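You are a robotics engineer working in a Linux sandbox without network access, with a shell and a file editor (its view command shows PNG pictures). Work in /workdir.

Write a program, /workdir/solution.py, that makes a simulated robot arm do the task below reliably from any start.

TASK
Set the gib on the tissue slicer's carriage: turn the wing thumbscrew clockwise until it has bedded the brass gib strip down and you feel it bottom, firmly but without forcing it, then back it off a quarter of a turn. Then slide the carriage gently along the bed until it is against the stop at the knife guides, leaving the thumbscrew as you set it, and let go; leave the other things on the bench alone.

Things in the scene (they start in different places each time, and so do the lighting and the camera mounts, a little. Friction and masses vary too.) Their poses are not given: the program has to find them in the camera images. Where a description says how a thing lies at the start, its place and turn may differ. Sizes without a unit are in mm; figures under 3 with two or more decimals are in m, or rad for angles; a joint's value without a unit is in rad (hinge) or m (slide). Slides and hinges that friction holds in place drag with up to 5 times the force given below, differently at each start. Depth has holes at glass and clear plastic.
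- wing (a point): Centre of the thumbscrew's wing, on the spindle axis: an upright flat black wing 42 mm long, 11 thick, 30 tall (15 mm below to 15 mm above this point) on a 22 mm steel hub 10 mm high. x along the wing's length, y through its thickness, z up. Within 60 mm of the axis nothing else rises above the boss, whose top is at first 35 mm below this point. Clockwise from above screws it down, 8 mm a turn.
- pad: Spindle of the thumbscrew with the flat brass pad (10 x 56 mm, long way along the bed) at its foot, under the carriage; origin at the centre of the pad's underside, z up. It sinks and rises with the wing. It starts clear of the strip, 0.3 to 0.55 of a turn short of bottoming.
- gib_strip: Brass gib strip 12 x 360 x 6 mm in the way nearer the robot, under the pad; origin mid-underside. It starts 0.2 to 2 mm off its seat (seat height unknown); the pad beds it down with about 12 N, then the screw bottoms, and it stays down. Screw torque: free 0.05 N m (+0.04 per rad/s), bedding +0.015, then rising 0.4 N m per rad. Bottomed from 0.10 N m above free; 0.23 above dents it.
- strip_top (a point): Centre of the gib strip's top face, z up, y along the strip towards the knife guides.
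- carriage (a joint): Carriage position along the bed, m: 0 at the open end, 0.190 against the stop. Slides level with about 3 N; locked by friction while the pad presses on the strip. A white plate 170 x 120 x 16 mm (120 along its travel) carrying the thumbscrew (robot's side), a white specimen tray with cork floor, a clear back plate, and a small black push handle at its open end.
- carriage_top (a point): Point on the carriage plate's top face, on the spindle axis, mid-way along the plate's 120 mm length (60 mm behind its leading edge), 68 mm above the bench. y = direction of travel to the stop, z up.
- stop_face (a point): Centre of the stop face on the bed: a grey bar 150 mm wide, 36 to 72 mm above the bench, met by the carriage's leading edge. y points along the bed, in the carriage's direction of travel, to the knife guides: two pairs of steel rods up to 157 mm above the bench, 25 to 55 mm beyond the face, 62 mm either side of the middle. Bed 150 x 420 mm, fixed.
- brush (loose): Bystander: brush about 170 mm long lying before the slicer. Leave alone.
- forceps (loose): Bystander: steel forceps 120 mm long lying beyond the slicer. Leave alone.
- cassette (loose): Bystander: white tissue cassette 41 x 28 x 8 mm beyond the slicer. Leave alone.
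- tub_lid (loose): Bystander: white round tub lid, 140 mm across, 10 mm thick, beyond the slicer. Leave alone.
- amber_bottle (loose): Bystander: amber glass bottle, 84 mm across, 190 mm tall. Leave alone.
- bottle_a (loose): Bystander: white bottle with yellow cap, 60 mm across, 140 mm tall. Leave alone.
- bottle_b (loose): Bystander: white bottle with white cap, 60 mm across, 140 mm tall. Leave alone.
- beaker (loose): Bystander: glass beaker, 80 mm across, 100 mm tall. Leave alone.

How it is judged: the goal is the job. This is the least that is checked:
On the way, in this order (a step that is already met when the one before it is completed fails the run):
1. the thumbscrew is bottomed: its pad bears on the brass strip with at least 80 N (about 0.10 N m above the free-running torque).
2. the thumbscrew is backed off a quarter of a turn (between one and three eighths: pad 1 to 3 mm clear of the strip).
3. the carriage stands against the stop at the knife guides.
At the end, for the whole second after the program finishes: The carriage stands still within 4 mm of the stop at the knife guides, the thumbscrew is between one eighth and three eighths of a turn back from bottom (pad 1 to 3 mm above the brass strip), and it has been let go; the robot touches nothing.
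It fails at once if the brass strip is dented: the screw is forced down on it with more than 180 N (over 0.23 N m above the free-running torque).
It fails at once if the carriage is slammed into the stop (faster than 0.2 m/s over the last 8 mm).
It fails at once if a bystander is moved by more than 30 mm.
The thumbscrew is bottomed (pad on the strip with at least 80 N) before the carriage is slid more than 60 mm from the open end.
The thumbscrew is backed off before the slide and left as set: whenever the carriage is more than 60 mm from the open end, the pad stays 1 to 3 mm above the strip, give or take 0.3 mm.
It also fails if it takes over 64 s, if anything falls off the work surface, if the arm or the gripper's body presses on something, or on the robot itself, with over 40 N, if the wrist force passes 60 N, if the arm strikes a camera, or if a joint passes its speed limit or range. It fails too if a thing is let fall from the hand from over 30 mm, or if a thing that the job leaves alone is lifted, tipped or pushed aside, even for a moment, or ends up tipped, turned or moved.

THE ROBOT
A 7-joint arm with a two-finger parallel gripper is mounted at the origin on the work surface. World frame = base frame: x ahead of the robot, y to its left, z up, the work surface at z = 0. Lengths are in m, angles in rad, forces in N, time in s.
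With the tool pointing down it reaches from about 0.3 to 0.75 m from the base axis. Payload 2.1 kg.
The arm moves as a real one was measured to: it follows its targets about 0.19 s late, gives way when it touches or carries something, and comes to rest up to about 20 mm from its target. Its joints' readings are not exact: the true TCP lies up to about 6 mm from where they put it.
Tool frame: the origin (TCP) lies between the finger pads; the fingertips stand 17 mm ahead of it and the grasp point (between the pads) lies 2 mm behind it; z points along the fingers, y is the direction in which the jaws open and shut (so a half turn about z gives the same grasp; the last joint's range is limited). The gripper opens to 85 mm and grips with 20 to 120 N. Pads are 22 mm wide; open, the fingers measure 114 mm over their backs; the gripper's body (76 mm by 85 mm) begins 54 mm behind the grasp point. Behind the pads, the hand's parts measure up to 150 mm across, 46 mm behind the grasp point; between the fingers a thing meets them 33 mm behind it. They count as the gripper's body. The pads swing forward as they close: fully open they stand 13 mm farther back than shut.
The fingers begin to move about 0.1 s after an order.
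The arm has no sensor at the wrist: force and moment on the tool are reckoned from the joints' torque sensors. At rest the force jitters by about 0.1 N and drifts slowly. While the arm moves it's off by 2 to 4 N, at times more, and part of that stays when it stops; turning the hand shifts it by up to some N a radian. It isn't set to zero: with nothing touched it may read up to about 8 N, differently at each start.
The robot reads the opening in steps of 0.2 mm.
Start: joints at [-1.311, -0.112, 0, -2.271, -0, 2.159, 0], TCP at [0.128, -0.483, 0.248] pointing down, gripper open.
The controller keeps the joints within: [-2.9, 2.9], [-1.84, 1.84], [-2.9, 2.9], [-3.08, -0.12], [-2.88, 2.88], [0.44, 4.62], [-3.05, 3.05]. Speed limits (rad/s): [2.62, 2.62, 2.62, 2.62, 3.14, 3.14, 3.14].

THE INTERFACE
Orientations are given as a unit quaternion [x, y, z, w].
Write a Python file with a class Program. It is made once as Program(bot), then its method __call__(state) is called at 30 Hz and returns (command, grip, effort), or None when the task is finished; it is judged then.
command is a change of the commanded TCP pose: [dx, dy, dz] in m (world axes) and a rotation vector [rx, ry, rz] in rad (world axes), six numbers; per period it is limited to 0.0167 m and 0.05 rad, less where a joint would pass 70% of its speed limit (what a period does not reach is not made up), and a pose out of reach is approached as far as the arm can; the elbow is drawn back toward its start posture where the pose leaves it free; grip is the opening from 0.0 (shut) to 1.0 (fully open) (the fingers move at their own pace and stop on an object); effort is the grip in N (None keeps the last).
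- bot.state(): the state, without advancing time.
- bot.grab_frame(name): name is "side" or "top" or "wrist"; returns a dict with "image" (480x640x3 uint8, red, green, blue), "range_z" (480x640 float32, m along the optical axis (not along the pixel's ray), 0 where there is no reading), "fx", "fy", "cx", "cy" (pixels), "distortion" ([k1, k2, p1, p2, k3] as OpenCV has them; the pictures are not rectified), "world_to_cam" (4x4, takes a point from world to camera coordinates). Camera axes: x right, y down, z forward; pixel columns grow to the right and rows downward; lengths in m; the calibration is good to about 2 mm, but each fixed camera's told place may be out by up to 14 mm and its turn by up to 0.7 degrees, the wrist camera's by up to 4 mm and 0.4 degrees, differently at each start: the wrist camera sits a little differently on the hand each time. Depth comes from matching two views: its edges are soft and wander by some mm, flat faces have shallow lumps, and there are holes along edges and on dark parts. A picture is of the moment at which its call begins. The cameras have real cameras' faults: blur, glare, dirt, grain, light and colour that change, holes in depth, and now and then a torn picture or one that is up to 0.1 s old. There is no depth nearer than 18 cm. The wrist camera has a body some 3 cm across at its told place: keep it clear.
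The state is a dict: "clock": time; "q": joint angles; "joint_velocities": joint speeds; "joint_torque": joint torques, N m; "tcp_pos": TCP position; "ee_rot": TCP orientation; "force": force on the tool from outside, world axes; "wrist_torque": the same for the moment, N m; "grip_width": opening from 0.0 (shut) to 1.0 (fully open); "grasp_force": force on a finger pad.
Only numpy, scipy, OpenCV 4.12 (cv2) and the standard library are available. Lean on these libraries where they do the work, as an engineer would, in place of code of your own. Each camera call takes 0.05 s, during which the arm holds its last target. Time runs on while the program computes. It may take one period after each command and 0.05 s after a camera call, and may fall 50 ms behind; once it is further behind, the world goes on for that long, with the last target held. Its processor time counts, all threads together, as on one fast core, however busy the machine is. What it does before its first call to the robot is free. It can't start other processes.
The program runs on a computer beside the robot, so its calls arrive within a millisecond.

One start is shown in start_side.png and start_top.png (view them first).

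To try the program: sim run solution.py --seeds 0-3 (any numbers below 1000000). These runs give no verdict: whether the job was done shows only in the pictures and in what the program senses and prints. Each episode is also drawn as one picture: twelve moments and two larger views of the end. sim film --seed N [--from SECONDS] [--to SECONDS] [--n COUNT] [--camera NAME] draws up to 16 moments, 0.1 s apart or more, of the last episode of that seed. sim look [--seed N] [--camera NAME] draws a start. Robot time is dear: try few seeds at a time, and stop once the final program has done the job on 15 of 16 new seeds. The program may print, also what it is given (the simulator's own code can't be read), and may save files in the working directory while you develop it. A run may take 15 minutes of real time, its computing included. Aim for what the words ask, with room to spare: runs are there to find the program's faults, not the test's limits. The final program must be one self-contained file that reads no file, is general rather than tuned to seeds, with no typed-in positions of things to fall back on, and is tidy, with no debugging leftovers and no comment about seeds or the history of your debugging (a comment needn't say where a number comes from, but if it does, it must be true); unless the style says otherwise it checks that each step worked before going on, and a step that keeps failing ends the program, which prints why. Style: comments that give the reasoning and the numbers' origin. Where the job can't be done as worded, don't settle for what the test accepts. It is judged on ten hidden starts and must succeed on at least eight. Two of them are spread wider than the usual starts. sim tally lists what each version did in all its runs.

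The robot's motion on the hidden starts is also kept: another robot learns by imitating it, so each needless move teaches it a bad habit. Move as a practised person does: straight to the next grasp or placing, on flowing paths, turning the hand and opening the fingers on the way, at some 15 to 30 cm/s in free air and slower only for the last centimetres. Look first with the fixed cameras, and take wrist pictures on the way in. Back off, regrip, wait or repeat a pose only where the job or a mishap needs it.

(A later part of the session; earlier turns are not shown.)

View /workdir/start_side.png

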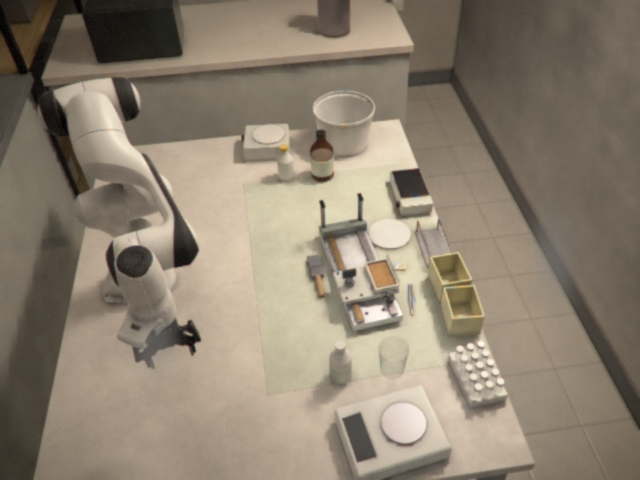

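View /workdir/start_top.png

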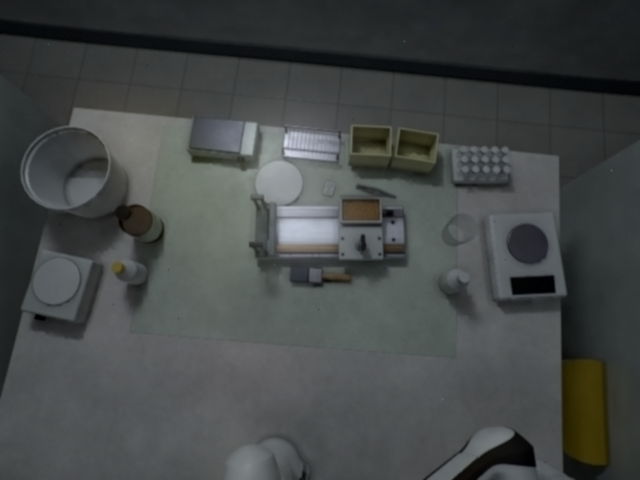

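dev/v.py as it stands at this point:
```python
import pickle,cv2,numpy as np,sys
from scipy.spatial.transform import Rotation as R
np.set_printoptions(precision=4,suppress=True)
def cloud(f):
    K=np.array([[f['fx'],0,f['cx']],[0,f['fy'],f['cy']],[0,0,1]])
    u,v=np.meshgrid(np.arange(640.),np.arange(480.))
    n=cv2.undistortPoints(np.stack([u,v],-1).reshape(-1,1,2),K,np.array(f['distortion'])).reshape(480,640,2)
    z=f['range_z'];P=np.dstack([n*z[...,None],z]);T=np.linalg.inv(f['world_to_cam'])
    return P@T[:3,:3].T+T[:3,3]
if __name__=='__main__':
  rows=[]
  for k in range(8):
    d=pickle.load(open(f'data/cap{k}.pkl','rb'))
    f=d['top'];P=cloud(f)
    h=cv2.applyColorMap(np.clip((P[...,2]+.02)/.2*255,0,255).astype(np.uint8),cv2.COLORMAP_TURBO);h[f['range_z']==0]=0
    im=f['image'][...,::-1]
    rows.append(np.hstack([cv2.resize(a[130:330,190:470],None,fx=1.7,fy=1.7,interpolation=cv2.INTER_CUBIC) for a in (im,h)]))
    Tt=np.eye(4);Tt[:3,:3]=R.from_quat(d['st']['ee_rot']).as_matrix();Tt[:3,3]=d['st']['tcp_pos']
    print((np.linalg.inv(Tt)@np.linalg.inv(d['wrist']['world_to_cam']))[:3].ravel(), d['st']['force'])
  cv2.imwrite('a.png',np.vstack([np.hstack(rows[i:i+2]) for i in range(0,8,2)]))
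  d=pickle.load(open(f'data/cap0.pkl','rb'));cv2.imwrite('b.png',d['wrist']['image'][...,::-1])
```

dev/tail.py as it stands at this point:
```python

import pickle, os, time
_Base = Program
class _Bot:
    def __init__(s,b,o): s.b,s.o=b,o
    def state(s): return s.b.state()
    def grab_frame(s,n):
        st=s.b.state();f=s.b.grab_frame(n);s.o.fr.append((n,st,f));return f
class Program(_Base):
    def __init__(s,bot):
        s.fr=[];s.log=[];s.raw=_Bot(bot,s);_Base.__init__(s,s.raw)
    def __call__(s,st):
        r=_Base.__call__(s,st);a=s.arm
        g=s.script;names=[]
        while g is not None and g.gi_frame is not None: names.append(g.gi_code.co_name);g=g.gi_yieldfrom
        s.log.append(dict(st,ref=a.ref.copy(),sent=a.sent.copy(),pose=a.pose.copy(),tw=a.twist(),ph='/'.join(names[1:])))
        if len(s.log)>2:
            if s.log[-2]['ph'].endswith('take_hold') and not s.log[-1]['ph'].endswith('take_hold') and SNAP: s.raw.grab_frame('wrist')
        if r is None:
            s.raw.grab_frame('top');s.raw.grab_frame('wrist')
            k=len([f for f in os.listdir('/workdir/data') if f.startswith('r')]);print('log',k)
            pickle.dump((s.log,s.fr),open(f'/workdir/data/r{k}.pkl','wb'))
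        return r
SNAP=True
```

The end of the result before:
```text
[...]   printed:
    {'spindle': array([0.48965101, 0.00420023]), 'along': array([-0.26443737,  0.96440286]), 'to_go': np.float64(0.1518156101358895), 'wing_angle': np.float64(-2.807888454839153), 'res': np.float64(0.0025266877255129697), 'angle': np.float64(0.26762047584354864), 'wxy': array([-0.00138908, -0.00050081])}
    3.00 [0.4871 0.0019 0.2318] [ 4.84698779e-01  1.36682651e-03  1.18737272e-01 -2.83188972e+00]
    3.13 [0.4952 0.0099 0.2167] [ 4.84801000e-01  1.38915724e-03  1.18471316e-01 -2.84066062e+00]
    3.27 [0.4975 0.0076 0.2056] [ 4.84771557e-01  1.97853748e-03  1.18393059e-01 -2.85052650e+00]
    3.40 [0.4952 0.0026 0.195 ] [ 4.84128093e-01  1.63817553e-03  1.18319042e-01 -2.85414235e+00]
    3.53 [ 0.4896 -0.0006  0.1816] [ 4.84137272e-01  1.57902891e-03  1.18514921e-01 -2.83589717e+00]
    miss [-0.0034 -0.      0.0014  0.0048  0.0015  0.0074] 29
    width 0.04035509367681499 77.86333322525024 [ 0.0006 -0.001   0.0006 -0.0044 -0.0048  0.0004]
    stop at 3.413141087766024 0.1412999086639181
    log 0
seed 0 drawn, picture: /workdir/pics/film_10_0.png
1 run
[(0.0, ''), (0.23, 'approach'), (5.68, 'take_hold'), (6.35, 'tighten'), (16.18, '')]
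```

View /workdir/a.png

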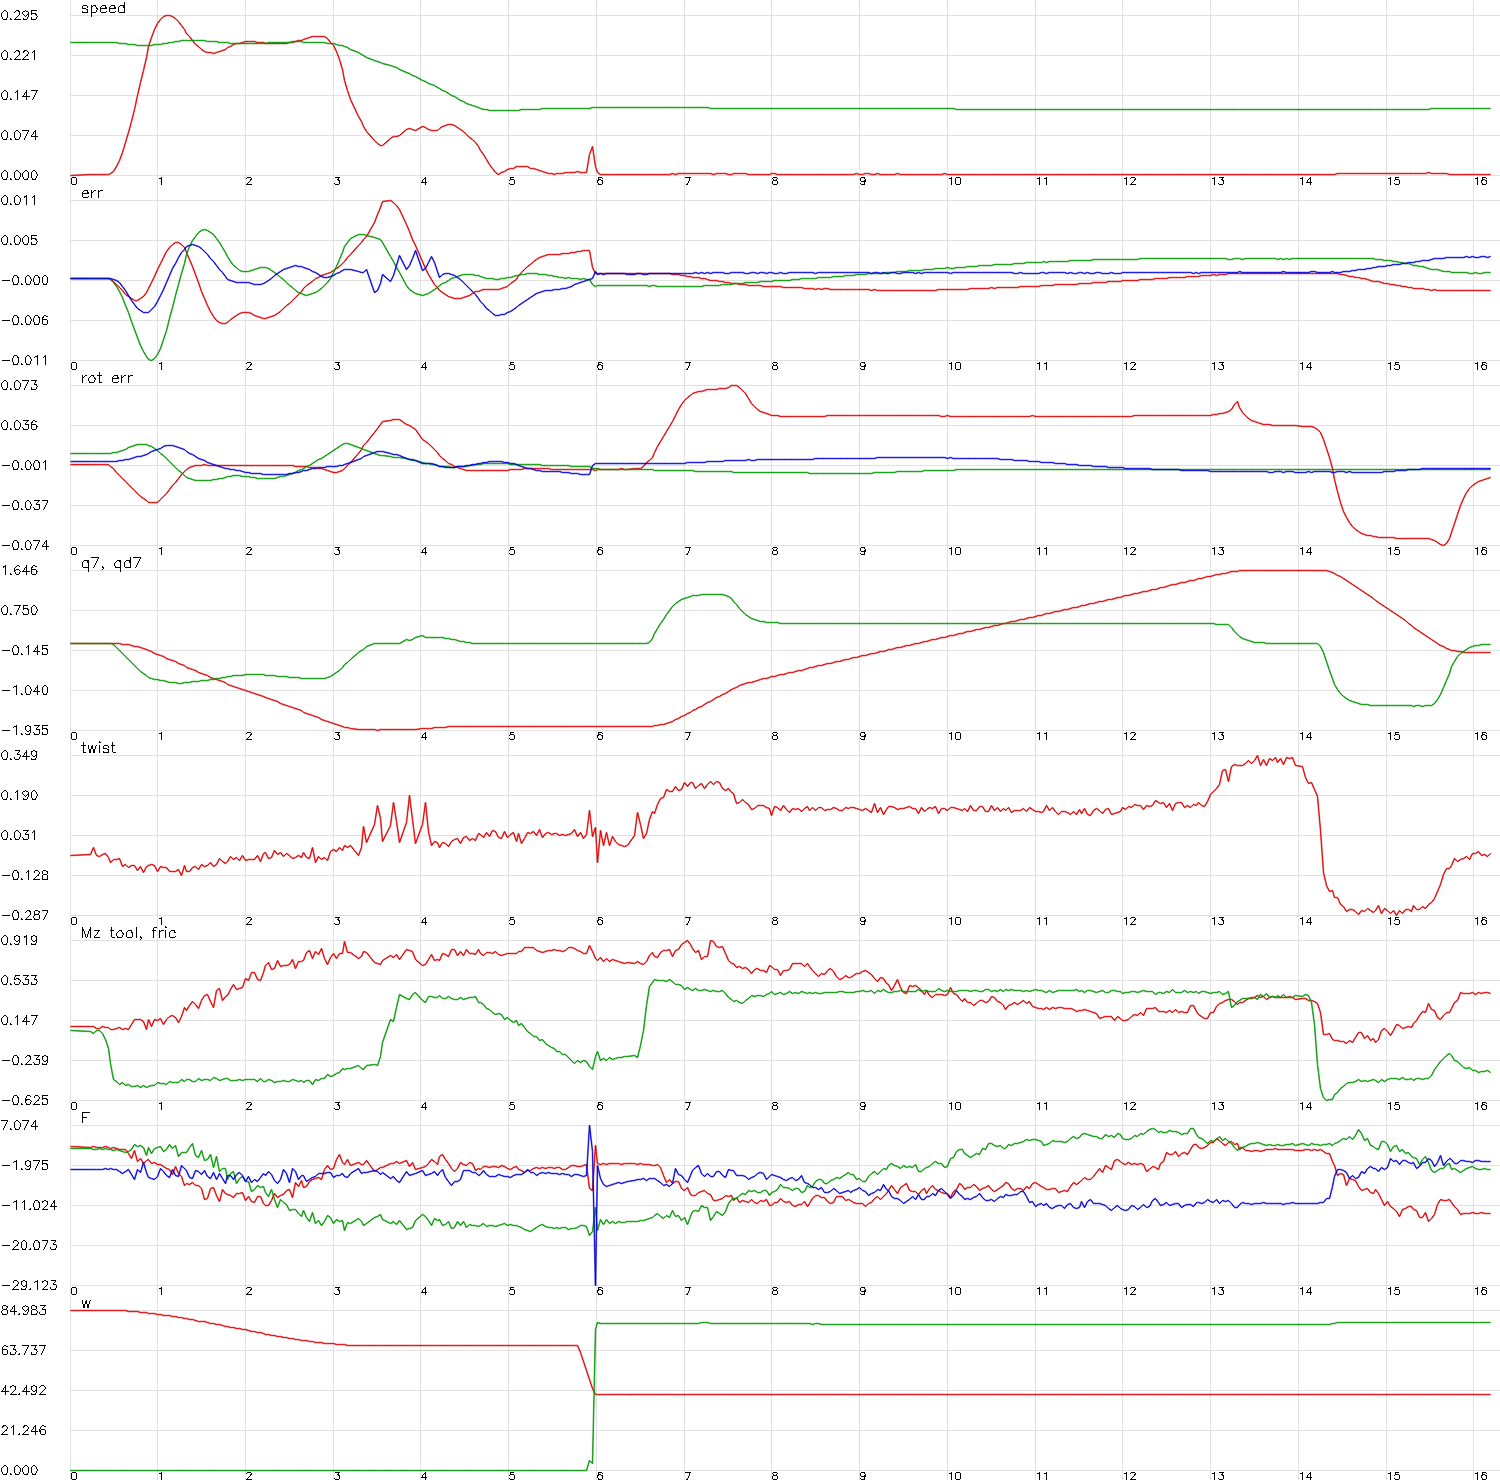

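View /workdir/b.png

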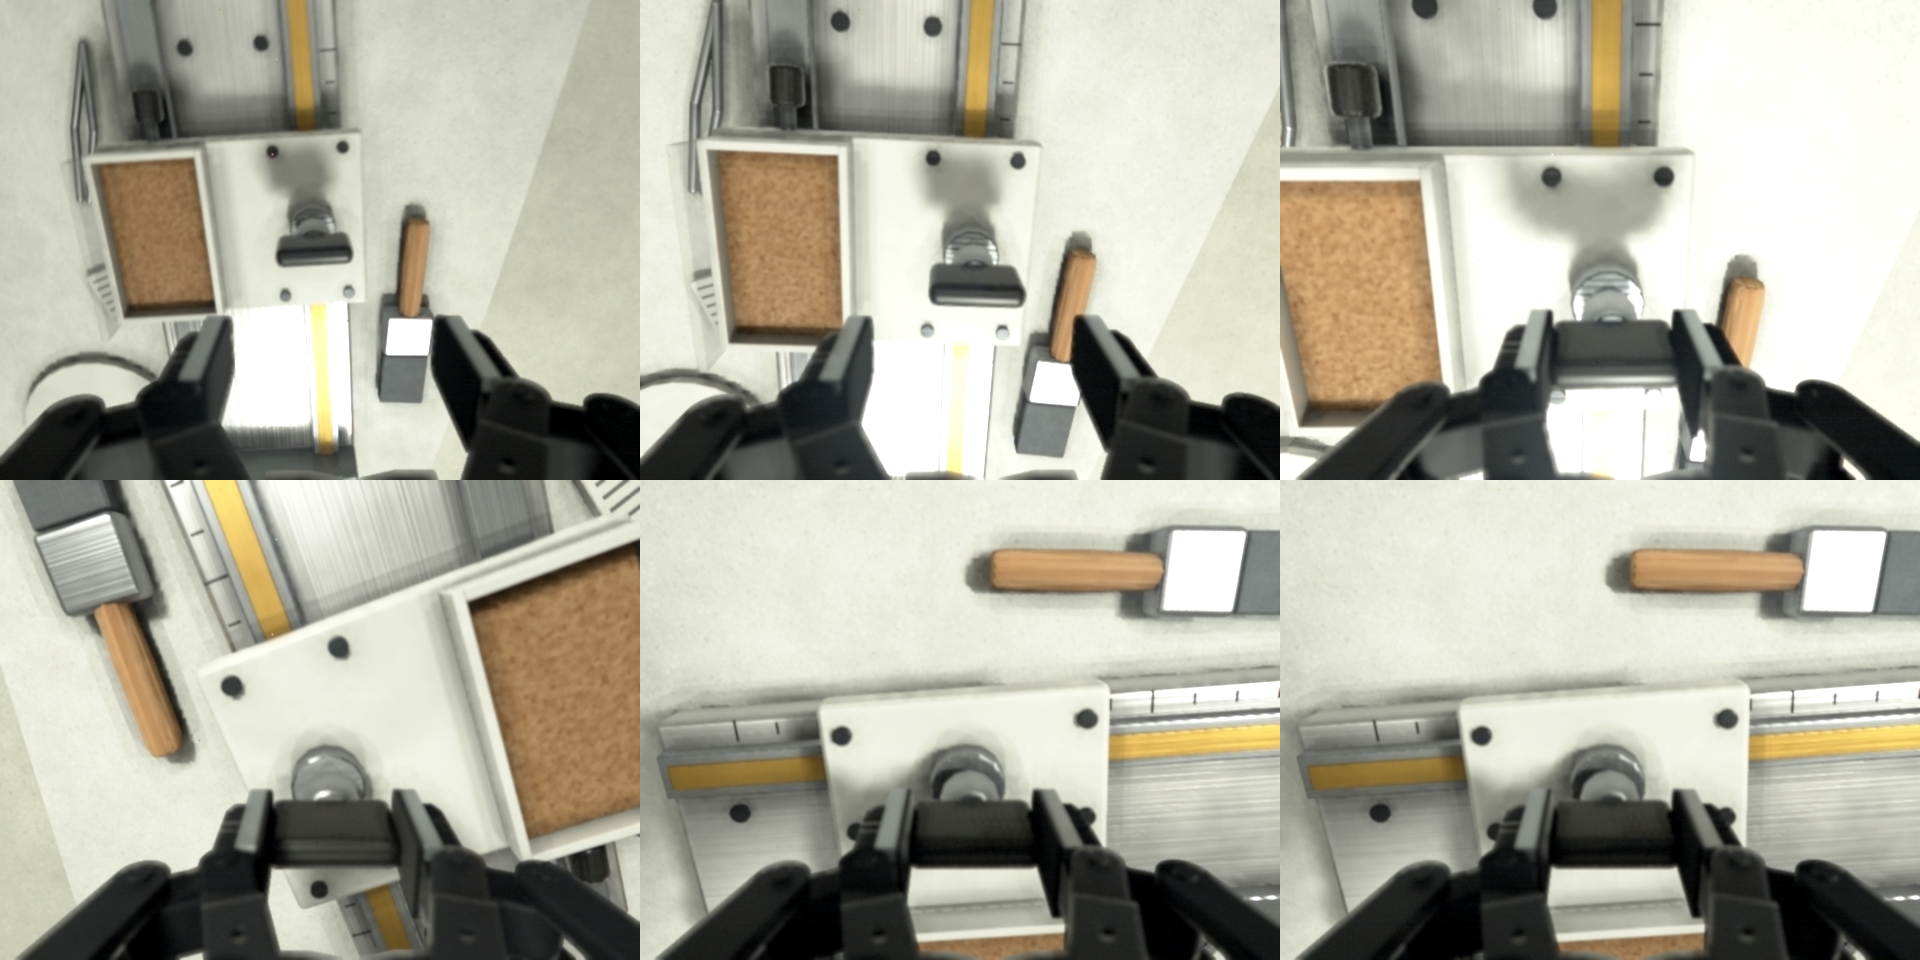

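```bash
cd /workdir; cat > dev/p6.py <<'E'
import sys;sys.path.insert(0,'dev')
from v import *
log,fr=pickle.load(open(f'data/r{sys.argv[1]}.pkl','rb'))
for l in log:
  if float(sys.argv[2])<l['clock']<float(sys.argv[3]):
    Rm=R.from_quat(l['ee_rot']).as_matrix();F=Rm.T@l['force'];M=Rm.T@l['wrist_torque']
    print('%.3f yaw %.4f sent %.4f qd %.3f tw %.3f fric %.3f reg %.3f'%(l['clock'],l['pose'][3],l['sent'][3],l['joint_velocities'][6],l['tw'],l['joint_torque'][6]+M[2],-(M[2]-.0492*F[0]-.0149*F[1])),F.round(1))
E
python3 dev/p6.py 0 12.3 14.8
```

```text
12.333 yaw -1.1878 sent -1.3088 qd 0.451 tw 0.148 fric 0.423 reg -0.075 [-6.8 -0.1  9.9]
12.367 yaw -1.2028 sent -1.3238 qd 0.453 tw 0.167 fric 0.396 reg -0.053 [-6.5  0.2  9.4]
12.400 yaw -1.2178 sent -1.3388 qd 0.450 tw 0.162 fric 0.411 reg -0.056 [-6.1  1.  10.5]
12.433 yaw -1.2328 sent -1.3538 qd 0.451 tw 0.157 fric 0.408 reg -0.059 [-5.8 -0.2 11.1]
12.467 yaw -1.2478 sent -1.3688 qd 0.452 tw 0.162 fric 0.406 reg -0.058 [-5.6 -0.7 10.9]
12.500 yaw -1.2627 sent -1.3838 qd 0.452 tw 0.139 fric 0.427 reg -0.058 [-4.8 -2.4 10.4]
12.533 yaw -1.2778 sent -1.3988 qd 0.452 tw 0.157 fric 0.408 reg -0.058 [-5.4 -2.  11. ]
12.567 yaw -1.2928 sent -1.4138 qd 0.450 tw 0.128 fric 0.443 reg -0.077 [-5.3 -2.  10.8]
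12.600 yaw -1.3079 sent -1.4288 qd 0.451 tw 0.155 fric 0.415 reg -0.047 [-5.3 -2.5 10.6]
12.633 yaw -1.3228 sent -1.4438 qd 0.451 tw 0.160 fric 0.408 reg -0.059 [-5.2 -1.1 10.7]
12.667 yaw -1.3377 sent -1.4588 qd 0.451 tw 0.159 fric 0.410 reg -0.027 [-4.7 -1.6 11.6]
12.700 yaw -1.3528 sent -1.4738 qd 0.451 tw 0.141 fric 0.429 reg -0.050 [-4.9 -1.9 11.1]
12.733 yaw -1.3679 sent -1.4888 qd 0.453 tw 0.148 fric 0.412 reg -0.054 [-5.1 -1.4 10.8]
12.767 yaw -1.3827 sent -1.5038 qd 0.451 tw 0.142 fric 0.420 reg -0.045 [-5.9 -2.7 10.8]
12.800 yaw -1.3979 sent -1.5188 qd 0.451 tw 0.153 fric 0.411 reg -0.049 [-5.8 -3.5 11.3]
12.833 yaw -1.4128 sent -1.5338 qd 0.451 tw 0.148 fric 0.420 reg -0.039 [-4.5 -3.3 10.5]
12.867 yaw -1.4279 sent -1.5488 qd 0.451 tw 0.159 fric 0.404 reg -0.034 [-4.  -2.5 10.4]
12.900 yaw -1.4429 sent -1.5638 qd 0.451 tw 0.147 fric 0.419 reg -0.045 [-3.9 -2.3 10.7]
12.933 yaw -1.4578 sent -1.5788 qd 0.451 tw 0.144 fric 0.421 reg -0.036 [-3.4 -2.2 10.4]
12.967 yaw -1.4729 sent -1.5938 qd 0.448 tw 0.165 fric 0.410 reg -0.008 [-2.6 -2.6  9.8]
13.000 yaw -1.4876 sent -1.6088 qd 0.444 tw 0.190 fric 0.399 reg 0.011 [-3.3 -3.3 10.2]
13.033 yaw -1.5024 sent -1.6238 qd 0.439 tw 0.203 fric 0.417 reg 0.024 [-3.1 -3.2 10.6]
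13.067 yaw -1.5170 sent -1.6388 qd 0.436 tw 0.218 fric 0.416 reg 0.032 [-3.7 -4.1  9.9]
13.100 yaw -1.5314 sent -1.6538 qd 0.434 tw 0.232 fric 0.423 reg 0.041 [-4.3 -3.7 10.7]
13.133 yaw -1.5458 sent -1.6538 qd 0.433 tw 0.289 fric 0.389 reg 0.096 [-3.6 -2.9 10. ]
13.167 yaw -1.5601 sent -1.6538 qd 0.432 tw 0.291 fric 0.403 reg 0.107 [-4.  -2.4 10.2]
13.200 yaw -1.5745 sent -1.6538 qd 0.430 tw 0.244 fric 0.420 reg 0.126 [-3.4 -3.1 10. ]
13.233 yaw -1.5878 sent -1.6538 qd 0.356 tw 0.302 fric 0.270 reg 0.153 [-3.  -3.3 10.7]
13.267 yaw -1.5981 sent -1.6538 qd 0.266 tw 0.310 fric 0.287 reg 0.178 [-2.2 -2.5 11.6]
13.300 yaw -1.6057 sent -1.6538 qd 0.197 tw 0.309 fric 0.321 reg 0.185 [-1.5 -2.7 11.5]
13.333 yaw -1.6114 sent -1.6538 qd 0.147 tw 0.306 fric 0.336 reg 0.193 [-2.1 -1.4 10.9]
13.367 yaw -1.6156 sent -1.6538 qd 0.110 tw 0.307 fric 0.355 reg 0.189 [-2.1 -1.7 10.5]
13.400 yaw -1.6187 sent -1.6538 qd 0.081 tw 0.317 fric 0.359 reg 0.204 [-2.4 -1.2 10.7]
13.433 yaw -1.6212 sent -1.6538 qd 0.060 tw 0.327 fric 0.354 reg 0.197 [-2.8 -1.  10.6]
13.467 yaw -1.6229 sent -1.6538 qd 0.045 tw 0.317 fric 0.367 reg 0.200 [-2.9 -0.9 10.8]
13.500 yaw -1.6241 sent -1.6538 qd 0.034 tw 0.328 fric 0.363 reg 0.204 [-2.9 -1.  10.6]
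13.533 yaw -1.6251 sent -1.6538 qd 0.024 tw 0.349 fric 0.347 reg 0.212 [-3.2 -1.  10.7]
13.567 yaw -1.6258 sent -1.6538 qd 0.019 tw 0.308 fric 0.392 reg 0.211 [-3.  -0.8 10.6]
13.600 yaw -1.6263 sent -1.6538 qd 0.014 tw 0.332 fric 0.371 reg 0.226 [-2.8 -1.1 10.5]
13.633 yaw -1.6267 sent -1.6538 qd 0.009 tw 0.307 fric 0.399 reg 0.200 [-2.6 -1.3 10.7]
13.667 yaw -1.6270 sent -1.6538 qd 0.007 tw 0.334 fric 0.367 reg 0.210 [-2.7 -1.4 10.8]
13.700 yaw -1.6273 sent -1.6538 qd 0.006 tw 0.326 fric 0.375 reg 0.226 [-2.6 -1.3 10.8]
13.733 yaw -1.6273 sent -1.6538 qd 0.004 tw 0.340 fric 0.367 reg 0.209 [-2.7 -1.5 10.7]
13.767 yaw -1.6276 sent -1.6538 qd 0.003 tw 0.320 fric 0.382 reg 0.211 [-2.7 -1.4 10.8]
13.800 yaw -1.6277 sent -1.6538 qd 0.003 tw 0.337 fric 0.369 reg 0.216 [-2.6 -1.3 10.8]
13.833 yaw -1.6278 sent -1.6538 qd 0.002 tw 0.310 fric 0.393 reg 0.218 [-2.6 -1.2 10.8]
13.867 yaw -1.6277 sent -1.6538 qd 0.002 tw 0.338 fric 0.364 reg 0.214 [-2.7 -1.3 10.6]
13.900 yaw -1.6279 sent -1.6538 qd 0.002 tw 0.333 fric 0.367 reg 0.219 [-2.8 -1.3 10.6]
13.933 yaw -1.6278 sent -1.6538 qd 0.002 tw 0.338 fric 0.362 reg 0.205 [-2.9 -1.4 10.5]
13.967 yaw -1.6279 sent -1.6532 qd 0.003 tw 0.306 fric 0.388 reg 0.200 [-2.7 -1.1 10.7]
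14.050 yaw -1.6282 sent -1.6497 qd 0.002 tw 0.305 fric 0.375 reg 0.197 [-2.9 -1.1 10.7]
14.083 yaw -1.6283 sent -1.6409 qd 0.002 tw 0.259 fric 0.389 reg 0.195 [-2.8 -1.2 10.6]
14.117 yaw -1.6283 sent -1.6253 qd -0.000 tw 0.237 fric 0.385 reg 0.189 [-2.6 -1.4 10.6]
14.150 yaw -1.6283 sent -1.6021 qd -0.001 tw 0.240 fric 0.319 reg 0.171 [-3.  -1.2 10.7]
14.183 yaw -1.6283 sent -1.5714 qd 0.000 tw 0.213 fric 0.103 reg 0.167 [-2.8 -1.3 10.6]
14.217 yaw -1.6282 sent -1.5338 qd 0.000 tw 0.182 fric -0.281 reg 0.157 [-2.8 -1.2 10.6]
14.250 yaw -1.6273 sent -1.4910 qd -0.071 tw 0.049 fric -0.510 reg 0.068 [-2.6 -1.3 10.5]
14.283 yaw -1.6229 sent -1.4452 qd -0.201 tw -0.117 fric -0.598 reg -0.136 [-2.7 -0.9 10.5]
14.317 yaw -1.6130 sent -1.3989 qd -0.402 tw -0.170 fric -0.625 reg -0.133 [-2.6 -0.4  9.6]
14.350 yaw -1.5963 sent -1.3525 qd -0.602 tw -0.192 fric -0.615 reg -0.141 [-3.  -0.5  9.4]
14.383 yaw -1.5732 sent -1.3062 qd -0.781 tw -0.188 fric -0.618 reg -0.136 [-2.4  1.3  6.9]
14.417 yaw -1.5449 sent -1.2599 qd -0.925 tw -0.219 fric -0.573 reg -0.165 [-2.9  2.1  4.5]
14.450 yaw -1.5121 sent -1.2135 qd -1.038 tw -0.217 fric -0.555 reg -0.145 [-3.3  4.3  3. ]
14.483 yaw -1.4761 sent -1.1672 qd -1.122 tw -0.244 fric -0.515 reg -0.199 [-3.8  3.6  3. ]
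14.517 yaw -1.4378 sent -1.1208 qd -1.189 tw -0.254 fric -0.494 reg -0.234 [-4.7  3.6  3.2]
14.550 yaw -1.3973 sent -1.0745 qd -1.237 tw -0.271 fric -0.465 reg -0.240 [-5.   5.9  3.5]
14.583 yaw -1.3556 sent -1.0281 qd -1.276 tw -0.265 fric -0.460 reg -0.266 [-5.5  4.1  5. ]
14.617 yaw -1.3127 sent -0.9818 qd -1.304 tw -0.264 fric -0.460 reg -0.251 [-5.   4.2  4.3]
14.650 yaw -1.2688 sent -0.9355 qd -1.326 tw -0.271 fric -0.447 reg -0.272 [-6.2  3.8  5. ]
14.683 yaw -1.2245 sent -0.8891 qd -1.342 tw -0.284 fric -0.432 reg -0.297 [-7.9  4.3  4.8]
14.717 yaw -1.1796 sent -0.8428 qd -1.355 tw -0.269 fric -0.445 reg -0.275 [-7.7  5.2  3.4]
14.750 yaw -1.1344 sent -0.7964 qd -1.364 tw -0.271 fric -0.441 reg -0.272 [-6.5  5.4  3.7]
14.783 yaw -1.0889 sent -0.7501 qd -1.372 tw -0.263 fric -0.447 reg -0.274 [-6.9  4.5  2.6]
```

```bash
cd /workdir; sim tally; python3 dev/p6.py 0 6.3 8.3; python3 dev/p6.py 0 15.2 16.3
```

View /workdir/pics/film_10_0.png

```text
version 1, dev/cap.py: 8 runs, on seeds 0-7; peak wrist force 0 N, highest fall 0 mm, largest shift of a thing to be left alone 0 mm
version 2, dev/e1.py: 1 runs, on seeds 0; peak wrist force 1 N, highest fall 0 mm, largest shift of a thing to be left alone 0 mm
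version 3, dev/w.py: 1 runs, on seeds 0; peak wrist force 14 N, highest fall 0 mm, largest shift of a thing to be left alone 0 mm
The program as it stands hasn't run.
6.317 yaw 1.8674 sent 1.8812 qd -0.000 tw -0.016 fric -0.200 reg -0.069 [-13.7  -5.9   6. ]
6.350 yaw 1.8674 sent 1.8779 qd -0.000 tw -0.009 fric -0.210 reg -0.055 [-13.6  -5.9   5.7]
6.433 yaw 1.8675 sent 1.8712 qd -0.001 tw 0.029 fric -0.192 reg -0.071 [-13.7  -6.    5.5]
6.467 yaw 1.8675 sent 1.8612 qd -0.001 tw 0.122 fric -0.213 reg -0.052 [-13.6  -6.1   5.4]
6.500 yaw 1.8675 sent 1.8479 qd 0.000 tw 0.071 fric -0.100 reg -0.057 [-13.4  -5.9   5.4]
6.533 yaw 1.8675 sent 1.8312 qd 0.000 tw 0.017 fric 0.050 reg -0.065 [-13.5  -5.9   5.2]
6.567 yaw 1.8676 sent 1.8112 qd -0.000 tw 0.037 fric 0.292 reg -0.031 [-13.2  -6.    5.5]
6.600 yaw 1.8671 sent 1.7879 qd 0.032 tw 0.093 fric 0.468 reg 0.043 [-13.   -5.8   5. ]
6.633 yaw 1.8647 sent 1.7612 qd 0.122 tw 0.124 fric 0.510 reg 0.083 [-12.7  -6.1   5. ]
6.667 yaw 1.8589 sent 1.7312 qd 0.230 tw 0.117 fric 0.539 reg 0.074 [-12.2  -5.8   5.1]
6.700 yaw 1.8495 sent 1.6979 qd 0.336 tw 0.153 fric 0.525 reg 0.084 [-12.   -5.4   5.6]
6.733 yaw 1.8366 sent 1.6612 qd 0.441 tw 0.176 fric 0.526 reg 0.097 [-12.4  -5.9   5.9]
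6.767 yaw 1.8203 sent 1.6246 qd 0.546 tw 0.180 fric 0.530 reg 0.091 [-12.5  -7.6   6.6]
6.800 yaw 1.8005 sent 1.5879 qd 0.648 tw 0.213 fric 0.521 reg 0.113 [-11.7  -8.7   6.4]
6.833 yaw 1.7774 sent 1.5512 qd 0.750 tw 0.203 fric 0.541 reg 0.101 [-12.5  -7.9   7. ]
6.867 yaw 1.7510 sent 1.5146 qd 0.835 tw 0.205 fric 0.523 reg 0.103 [-10.9  -8.3   6.1]
6.900 yaw 1.7221 sent 1.4779 qd 0.900 tw 0.222 fric 0.492 reg 0.084 [-12.6  -7.8   2.9]
6.933 yaw 1.6914 sent 1.4412 qd 0.950 tw 0.206 fric 0.491 reg 0.097 [-12.5  -7.4   4.1]
6.967 yaw 1.6592 sent 1.4046 qd 0.988 tw 0.212 fric 0.477 reg 0.077 [-13.7  -8.5   4.4]
7.000 yaw 1.6259 sent 1.3679 qd 1.015 tw 0.241 fric 0.443 reg 0.106 [-13.4  -8.6   5.5]
7.033 yaw 1.5918 sent 1.3312 qd 1.036 tw 0.225 fric 0.459 reg 0.061 [-15.2  -7.3   5.9]
7.067 yaw 1.5572 sent 1.2946 qd 1.053 tw 0.238 fric 0.441 reg 0.066 [-13.8  -8.5   4.4]
7.100 yaw 1.5220 sent 1.2579 qd 1.066 tw 0.241 fric 0.432 reg 0.074 [-13.   -8.4   3.3]
7.133 yaw 1.4864 sent 1.2212 qd 1.075 tw 0.215 fric 0.452 reg 0.047 [-13.   -7.8   2.7]
7.167 yaw 1.4507 sent 1.1846 qd 1.082 tw 0.230 fric 0.436 reg 0.061 [-13.3  -6.6   2.2]
7.200 yaw 1.4147 sent 1.1479 qd 1.087 tw 0.237 fric 0.431 reg 0.043 [-12.2  -6.1   4. ]
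7.233 yaw 1.3786 sent 1.1112 qd 1.092 tw 0.217 fric 0.445 reg 0.051 [-12.8  -5.4   4.6]
7.267 yaw 1.3424 sent 1.0746 qd 1.095 tw 0.230 fric 0.433 reg 0.030 [-13.1  -5.6   3.9]
7.300 yaw 1.3059 sent 1.0379 qd 1.095 tw 0.245 fric 0.423 reg 0.044 [-16.3  -4.6   4.7]
7.333 yaw 1.2695 sent 1.0012 qd 1.098 tw 0.231 fric 0.434 reg 0.027 [-16.1  -5.5   4.8]
7.367 yaw 1.2331 sent 0.9679 qd 1.099 tw 0.244 fric 0.421 reg 0.032 [-15.   -5.3   3.6]
7.400 yaw 1.1966 sent 0.9379 qd 1.101 tw 0.241 fric 0.425 reg 0.019 [-15.6  -4.3   3.6]
7.433 yaw 1.1601 sent 0.9112 qd 1.102 tw 0.217 fric 0.434 reg 0.016 [-16.   -3.4   4.6]
7.467 yaw 1.1238 sent 0.8879 qd 1.086 tw 0.207 fric 0.407 reg 0.009 [-15.1  -2.6   5. ]
7.500 yaw 1.0883 sent 0.8679 qd 1.050 tw 0.215 fric 0.364 reg 0.001 [-13.6  -3.2   3.1]
7.533 yaw 1.0542 sent 0.8512 qd 0.998 tw 0.201 fric 0.346 reg 0.009 [-13.   -2.9   3.4]
7.567 yaw 1.0222 sent 0.8362 qd 0.934 tw 0.194 fric 0.326 reg -0.014 [-13.3  -3.6   3.4]
7.600 yaw 0.9924 sent 0.8212 qd 0.863 tw 0.156 fric 0.337 reg -0.029 [-13.1  -2.6   4.4]
7.633 yaw 0.9652 sent 0.8062 qd 0.783 tw 0.162 fric 0.314 reg -0.040 [-13.1  -3.6   4.5]
7.667 yaw 0.9405 sent 0.7912 qd 0.707 tw 0.172 fric 0.306 reg -0.028 [-12.7  -3.1   4.5]
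7.700 yaw 0.9181 sent 0.7762 qd 0.644 tw 0.159 fric 0.333 reg -0.031 [-13.   -3.    4.7]
7.733 yaw 0.8975 sent 0.7612 qd 0.597 tw 0.153 fric 0.352 reg -0.035 [-12.6  -3.3   5.3]
7.767 yaw 0.8784 sent 0.7462 qd 0.563 tw 0.131 fric 0.380 reg -0.046 [-12.3  -2.5   4.9]
7.800 yaw 0.8602 sent 0.7312 qd 0.536 tw 0.138 fric 0.376 reg -0.025 [-12.6  -2.8   4.8]
7.833 yaw 0.8429 sent 0.7162 qd 0.515 tw 0.148 fric 0.379 reg -0.042 [-13.2  -2.4   3.9]
7.867 yaw 0.8261 sent 0.7012 qd 0.500 tw 0.149 fric 0.381 reg -0.032 [-12.8  -1.7   3.7]
7.900 yaw 0.8097 sent 0.6862 qd 0.489 tw 0.148 fric 0.379 reg -0.026 [-12.6  -2.    4. ]
7.933 yaw 0.7937 sent 0.6712 qd 0.479 tw 0.141 fric 0.389 reg -0.021 [-12.3  -1.5   5.4]
7.967 yaw 0.7780 sent 0.6562 qd 0.472 tw 0.135 fric 0.400 reg -0.039 [-14.1  -1.5   4.7]
8.000 yaw 0.7624 sent 0.6412 qd 0.469 tw 0.107 fric 0.421 reg -0.039 [-13.8  -1.8   4.3]
8.033 yaw 0.7470 sent 0.6262 qd 0.464 tw 0.143 fric 0.392 reg -0.024 [-13.   -1.4   4.5]
8.067 yaw 0.7318 sent 0.6112 qd 0.460 tw 0.140 fric 0.401 reg -0.014 [-12.7  -1.4   4.7]
8.100 yaw 0.7165 sent 0.5962 qd 0.458 tw 0.129 fric 0.412 reg -0.005 [-11.4  -1.5   4.9]
8.133 yaw 0.7014 sent 0.5812 qd 0.457 tw 0.149 fric 0.392 reg 0.003 [-12.2  -1.2   5.3]
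8.167 yaw 0.6862 sent 0.5662 qd 0.455 tw 0.132 fric 0.407 reg -0.010 [-12.5  -1.2   5.5]
8.200 yaw 0.6712 sent 0.5512 qd 0.455 tw 0.119 fric 0.422 reg 0.001 [-12.6  -0.7   5.2]
8.233 yaw 0.6561 sent 0.5362 qd 0.454 tw 0.138 fric 0.404 reg 0.017 [-13.6  -0.6   4.9]
8.267 yaw 0.6411 sent 0.5212 qd 0.453 tw 0.132 fric 0.411 reg 0.017 [-13.4  -1.    5.6]
15.217 yaw -0.4893 sent -0.1477 qd -1.397 tw -0.264 fric -0.428 reg -0.380 [-10.8   5.1   0.9]
15.250 yaw -0.4430 sent -0.1013 qd -1.397 tw -0.267 fric -0.424 reg -0.380 [-10.7   4.2   1.3]
15.283 yaw -0.3968 sent -0.0550 qd -1.398 tw -0.271 fric -0.414 reg -0.374 [-10.4   4.5   1.7]
15.317 yaw -0.3504 sent -0.0086 qd -1.399 tw -0.250 fric -0.434 reg -0.374 [-11.2   4.3   1.2]
15.350 yaw -0.3041 sent 0.0377 qd -1.398 tw -0.264 fric -0.422 reg -0.365 [-11.6   4.1   2.7]
15.383 yaw -0.2579 sent 0.0835 qd -1.398 tw -0.265 fric -0.421 reg -0.372 [-13.    5.4   2.2]
15.417 yaw -0.2116 sent 0.1263 qd -1.398 tw -0.251 fric -0.430 reg -0.374 [-13.4   3.6   1.4]
15.450 yaw -0.1653 sent 0.1639 qd -1.398 tw -0.262 fric -0.421 reg -0.362 [-12.5   2.2   1.4]
15.483 yaw -0.1191 sent 0.1946 qd -1.396 tw -0.244 fric -0.418 reg -0.361 [-14.5   3.2   0.4]
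15.517 yaw -0.0733 sent 0.2178 qd -1.378 tw -0.238 fric -0.385 reg -0.364 [-13.7   4.1   0.8]
15.550 yaw -0.0283 sent 0.2334 qd -1.332 tw -0.222 fric -0.334 reg -0.335 [-13.    4.1   2.2]
15.583 yaw 0.0147 sent 0.2422 qd -1.250 tw -0.194 fric -0.289 reg -0.318 [-10.9   3.2   1.4]
15.617 yaw 0.0542 sent 0.2457 qd -1.134 tw -0.166 fric -0.250 reg -0.296 [-9.8  2.3 -0.1]
15.650 yaw 0.0894 sent 0.2462 qd -0.992 tw -0.126 fric -0.226 reg -0.278 [-10.2   1.9   2. ]
15.683 yaw 0.1196 sent 0.2462 qd -0.833 tw -0.101 fric -0.197 reg -0.264 [-10.1   0.7   1.1]
15.717 yaw 0.1446 sent 0.2462 qd -0.669 tw -0.104 fric -0.178 reg -0.273 [-10.    0.3   0.4]
15.750 yaw 0.1641 sent 0.2462 qd -0.518 tw -0.091 fric -0.191 reg -0.253 [-10.8   1.2   0.8]
15.783 yaw 0.1791 sent 0.2462 qd -0.392 tw -0.062 fric -0.247 reg -0.241 [-11.6   0.6   1.7]
15.817 yaw 0.1906 sent 0.2462 qd -0.296 tw -0.076 fric -0.258 reg -0.262 [-12.5   0.8   1.6]
15.850 yaw 0.1992 sent 0.2462 qd -0.224 tw -0.066 fric -0.284 reg -0.248 [-13.7   0.9   1. ]
15.883 yaw 0.2057 sent 0.2462 qd -0.168 tw -0.062 fric -0.308 reg -0.244 [-13.3   0.4   1. ]
15.917 yaw 0.2105 sent 0.2462 qd -0.129 tw -0.053 fric -0.317 reg -0.254 [-13.3  -0.    1.2]
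15.950 yaw 0.2142 sent 0.2462 qd -0.097 tw -0.066 fric -0.314 reg -0.244 [-13.1  -0.3   1.1]
15.983 yaw 0.2170 sent 0.2462 qd -0.072 tw -0.043 fric -0.343 reg -0.232 [-12.9  -0.5   1.3]
16.017 yaw 0.2192 sent 0.2462 qd -0.055 tw -0.043 fric -0.343 reg -0.256 [-13.2  -0.2   1. ]
16.050 yaw 0.2207 sent 0.2462 qd -0.043 tw -0.033 fric -0.359 reg -0.244 [-13.4  -0.    1. ]
16.083 yaw 0.2219 sent 0.2462 qd -0.031 tw -0.049 fric -0.346 reg -0.239 [-13.    0.    1.1]
16.117 yaw 0.2230 sent 0.2462 qd -0.024 tw -0.046 fric -0.350 reg -0.241 [-13.2  -0.2   1.1]
16.150 yaw 0.2236 sent 0.2462 qd -0.019 tw -0.055 fric -0.340 reg -0.243 [-13.3  -0.    1.2]
16.183 yaw 0.2242 sent 0.2462 qd -0.013 tw -0.044 fric -0.357 reg -0.248 [-13.2   0.1   1.1]
```

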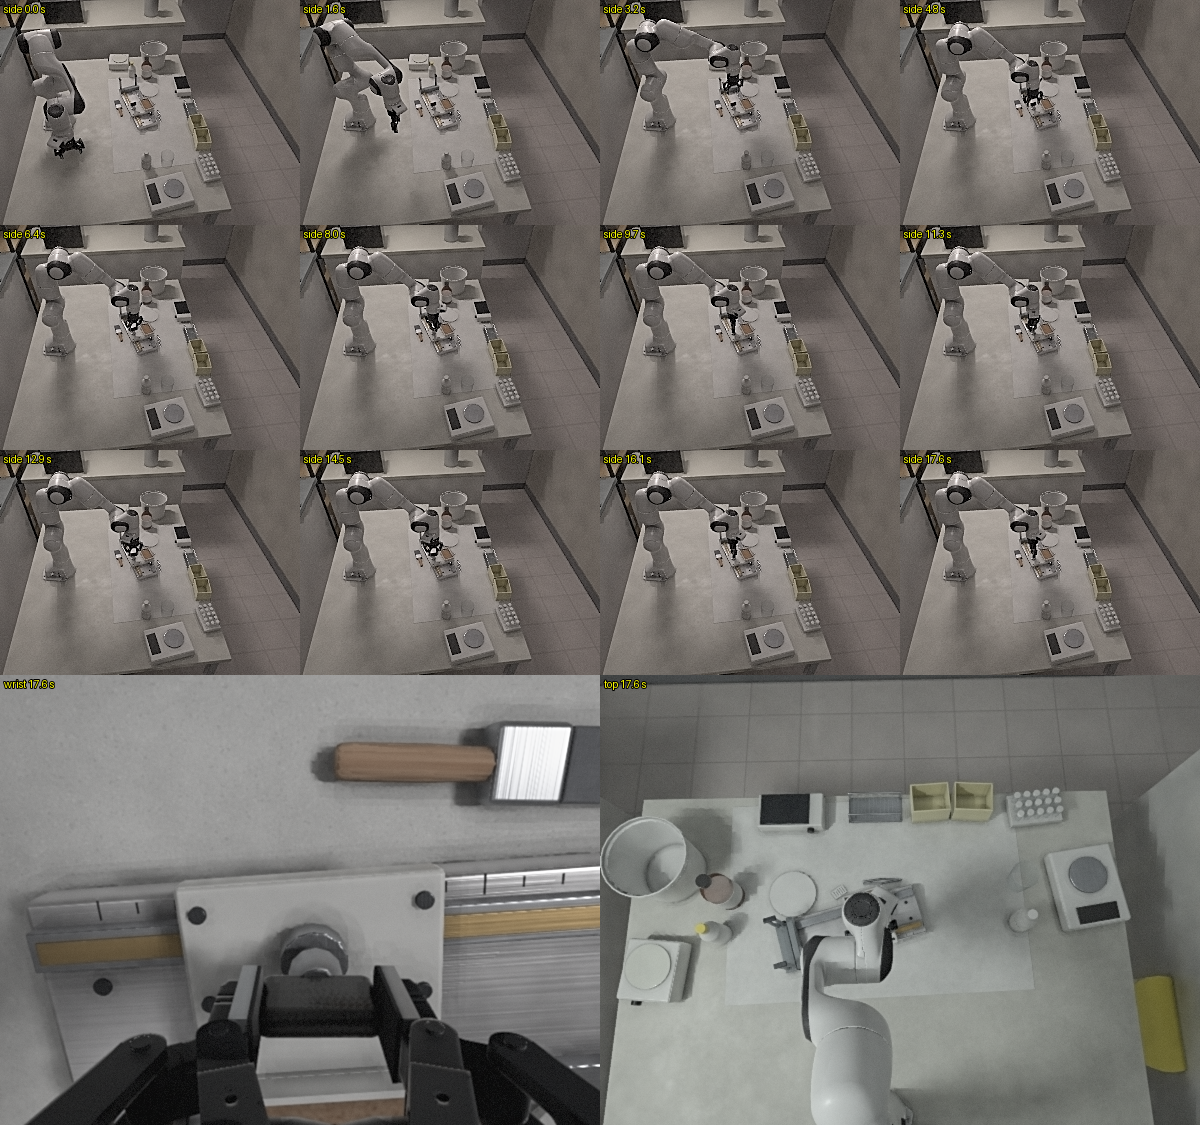

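```bash
cd /workdir; cat > dev/loop.py <<'E'

def _tighten(self):
    arm=self.arm;origin=arm.yaw;speed=0.;A=[];M=[]
    def go(w):
        nonlocal speed
        speed+=np.clip(w-speed,-3*DT,3*DT);arm.ref[3]-=speed*DT;arm.ref[2]-=speed*DT*PITCH
    while True:
        turned=origin-arm.yaw;A.append(turned);M.append(arm.twist());a,m=np.array(A),np.array(M)
        if turned>1.75:
            base=np.median(m[(a>turned-.5)&(a<turned-.2)])
            if np.mean(m[-3:])-base>.05 or turned>3.9:break
        go(1.1 if origin-arm.ref[3]<.85 else .3);yield
    top=arm.ref[3];print('top',turned,base)
    for _ in range(15): go(0);yield
    for lo,w,hi in((.55,.15,.0),(.45,.15,.06)):
        while arm.ref[3]<top+lo: go(-w);yield
        while arm.ref[3]>top-hi: go(w);yield
        for _ in range(15): go(0);yield
    while arm.ref[3]<top+.5: go(-.15);yield
Program.tighten=_tighten
E
cat solution.py dev/loop.py dev/tail.py > dev/w.py; sim run dev/w.py --seeds 0-1 | cut -c1-200
cat > dev/p7.py <<'E'
import sys;sys.path.insert(0,'dev')
from v import *
ims=[]
for k in sys.argv[1:]:
    log,fr=pickle.load(open(f'data/r{k}.pkl','rb'));log=[l for l in log if 'tighten' in l['ph']]
    g=lambda k:np.array([l[k] for l in log]);a=g('pose')[0,3]-g('pose')[:,3];tw=g('tw')
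    im=np.full((600,1500,3),255,np.uint8);X=lambda a_:(1450+(a_-a.max())*1400).astype(int);Y=lambda m:(400-m*900).astype(int)
    for v in np.arange(-.2,.41,.05):cv2.line(im,(0,Y(v)),(1500,Y(v)),(220,220,220));cv2.putText(im,'%.2f'%v,(0,Y(v)),0,.5,(0,0,0))
    for v in np.arange(0,4,.1):cv2.line(im,(X(v),0),(X(v),600),(220,220,220));cv2.putText(im,'%.1f'%v,(X(v),590),0,.5,(0,0,0))
    col=cv2.applyColorMap(np.linspace(0,255,len(a)).astype(np.uint8),cv2.COLORMAP_JET)[:,0]*.8
    for i in range(len(a)-1):cv2.line(im,(X(a[i]),Y(tw[i])),(X(a[i+1]),Y(tw[i+1])),col[i].tolist(),1,cv2.LINE_AA)
    ims.append(im)
cv2.imwrite('a.png',np.vstack(ims))
E
python3 dev/p7.py 1 2
```

View /workdir/a.png

```text
seed 0: ran (36.53 s, 0.15 s of it while the program computed)
  peaks (forces smoothed over 0.04 s; joint_speed as a share of its limit): {'wrist_N': 14.03, 'joint_speed': 0.35}
  printed:
    {'spindle': array([0.48965101, 0.00420023]), 'along': array([-0.26443737,  0.96440286]), 'to_go': np.float64(0.1518156101358895), 'wing_angle': np.float64(-2.807888454839153), 'res': np.float64(0.
    3.00 [0.4871 0.0019 0.2318] [ 4.84698779e-01  1.36682651e-03  1.18737272e-01 -2.83188972e+00]
    3.13 [0.4952 0.0099 0.2167] [ 4.84801000e-01  1.38915724e-03  1.18471316e-01 -2.84066062e+00]
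    3.27 [0.4975 0.0076 0.2056] [ 4.84771557e-01  1.97853748e-03  1.18393059e-01 -2.85052650e+00]
    3.40 [0.4952 0.0026 0.195 ] [ 4.84128093e-01  1.63817553e-03  1.18319042e-01 -2.85414235e+00]
    3.53 [ 0.4896 -0.0006  0.1816] [ 4.84137272e-01  1.57902891e-03  1.18514921e-01 -2.83589717e+00]
    miss [-0.0034 -0.      0.0014  0.0048  0.0015  0.0074] 29
    width 0.04035509367681499 77.86333322525024 [ 0.0006 -0.001   0.0006 -0.0044 -0.0048  0.0004]
    top 3.3821457892305586 0.1291331904012772
    log 2
seed 1: ran (32.42 s, 0.14 s of it while the program computed)
  peaks (forces smoothed over 0.04 s; joint_speed as a share of its limit): {'wrist_N': 12.15, 'joint_speed': 0.34}
  printed:
    {'spindle': array([0.55788142, 0.06800147]), 'along': array([-0.31965685,  0.94753338]), 'to_go': np.float64(0.16342846862147828), 'wing_angle': np.float64(-2.811276481544334), 'res': np.float64(0
    3.00 [0.5517 0.0607 0.233 ] [ 0.57259193  0.04815506  0.11912177 -2.79994713]
    3.13 [0.5617 0.0725 0.2186] [ 0.5730665   0.04903903  0.11906481 -2.81533075]
    3.27 [0.5665 0.0643 0.2072] [ 0.57332926  0.04891586  0.11865231 -2.80951116]
    3.40 [0.5728 0.0514 0.1974] [ 0.57222776  0.04870217  0.11875971 -2.82754173]
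    3.53 [0.5781 0.0467 0.1855] [ 0.57230958  0.04855251  0.11839884 -2.77637195]
    miss [-0.0023  0.0008  0.0002  0.0054  0.0087  0.0087] 29
    width 0.04019683840749414 77.563342214562 [-0.0028 -0.0018  0.0011 -0.0094 -0.0063  0.0093]
    top 2.1958244933135855 0.16521605941443473
    log 1
seed 0 drawn, picture: /workdir/pics/film_12_0.png
seed 1 drawn, picture: /workdir/pics/film_12_1.png
2 run
```

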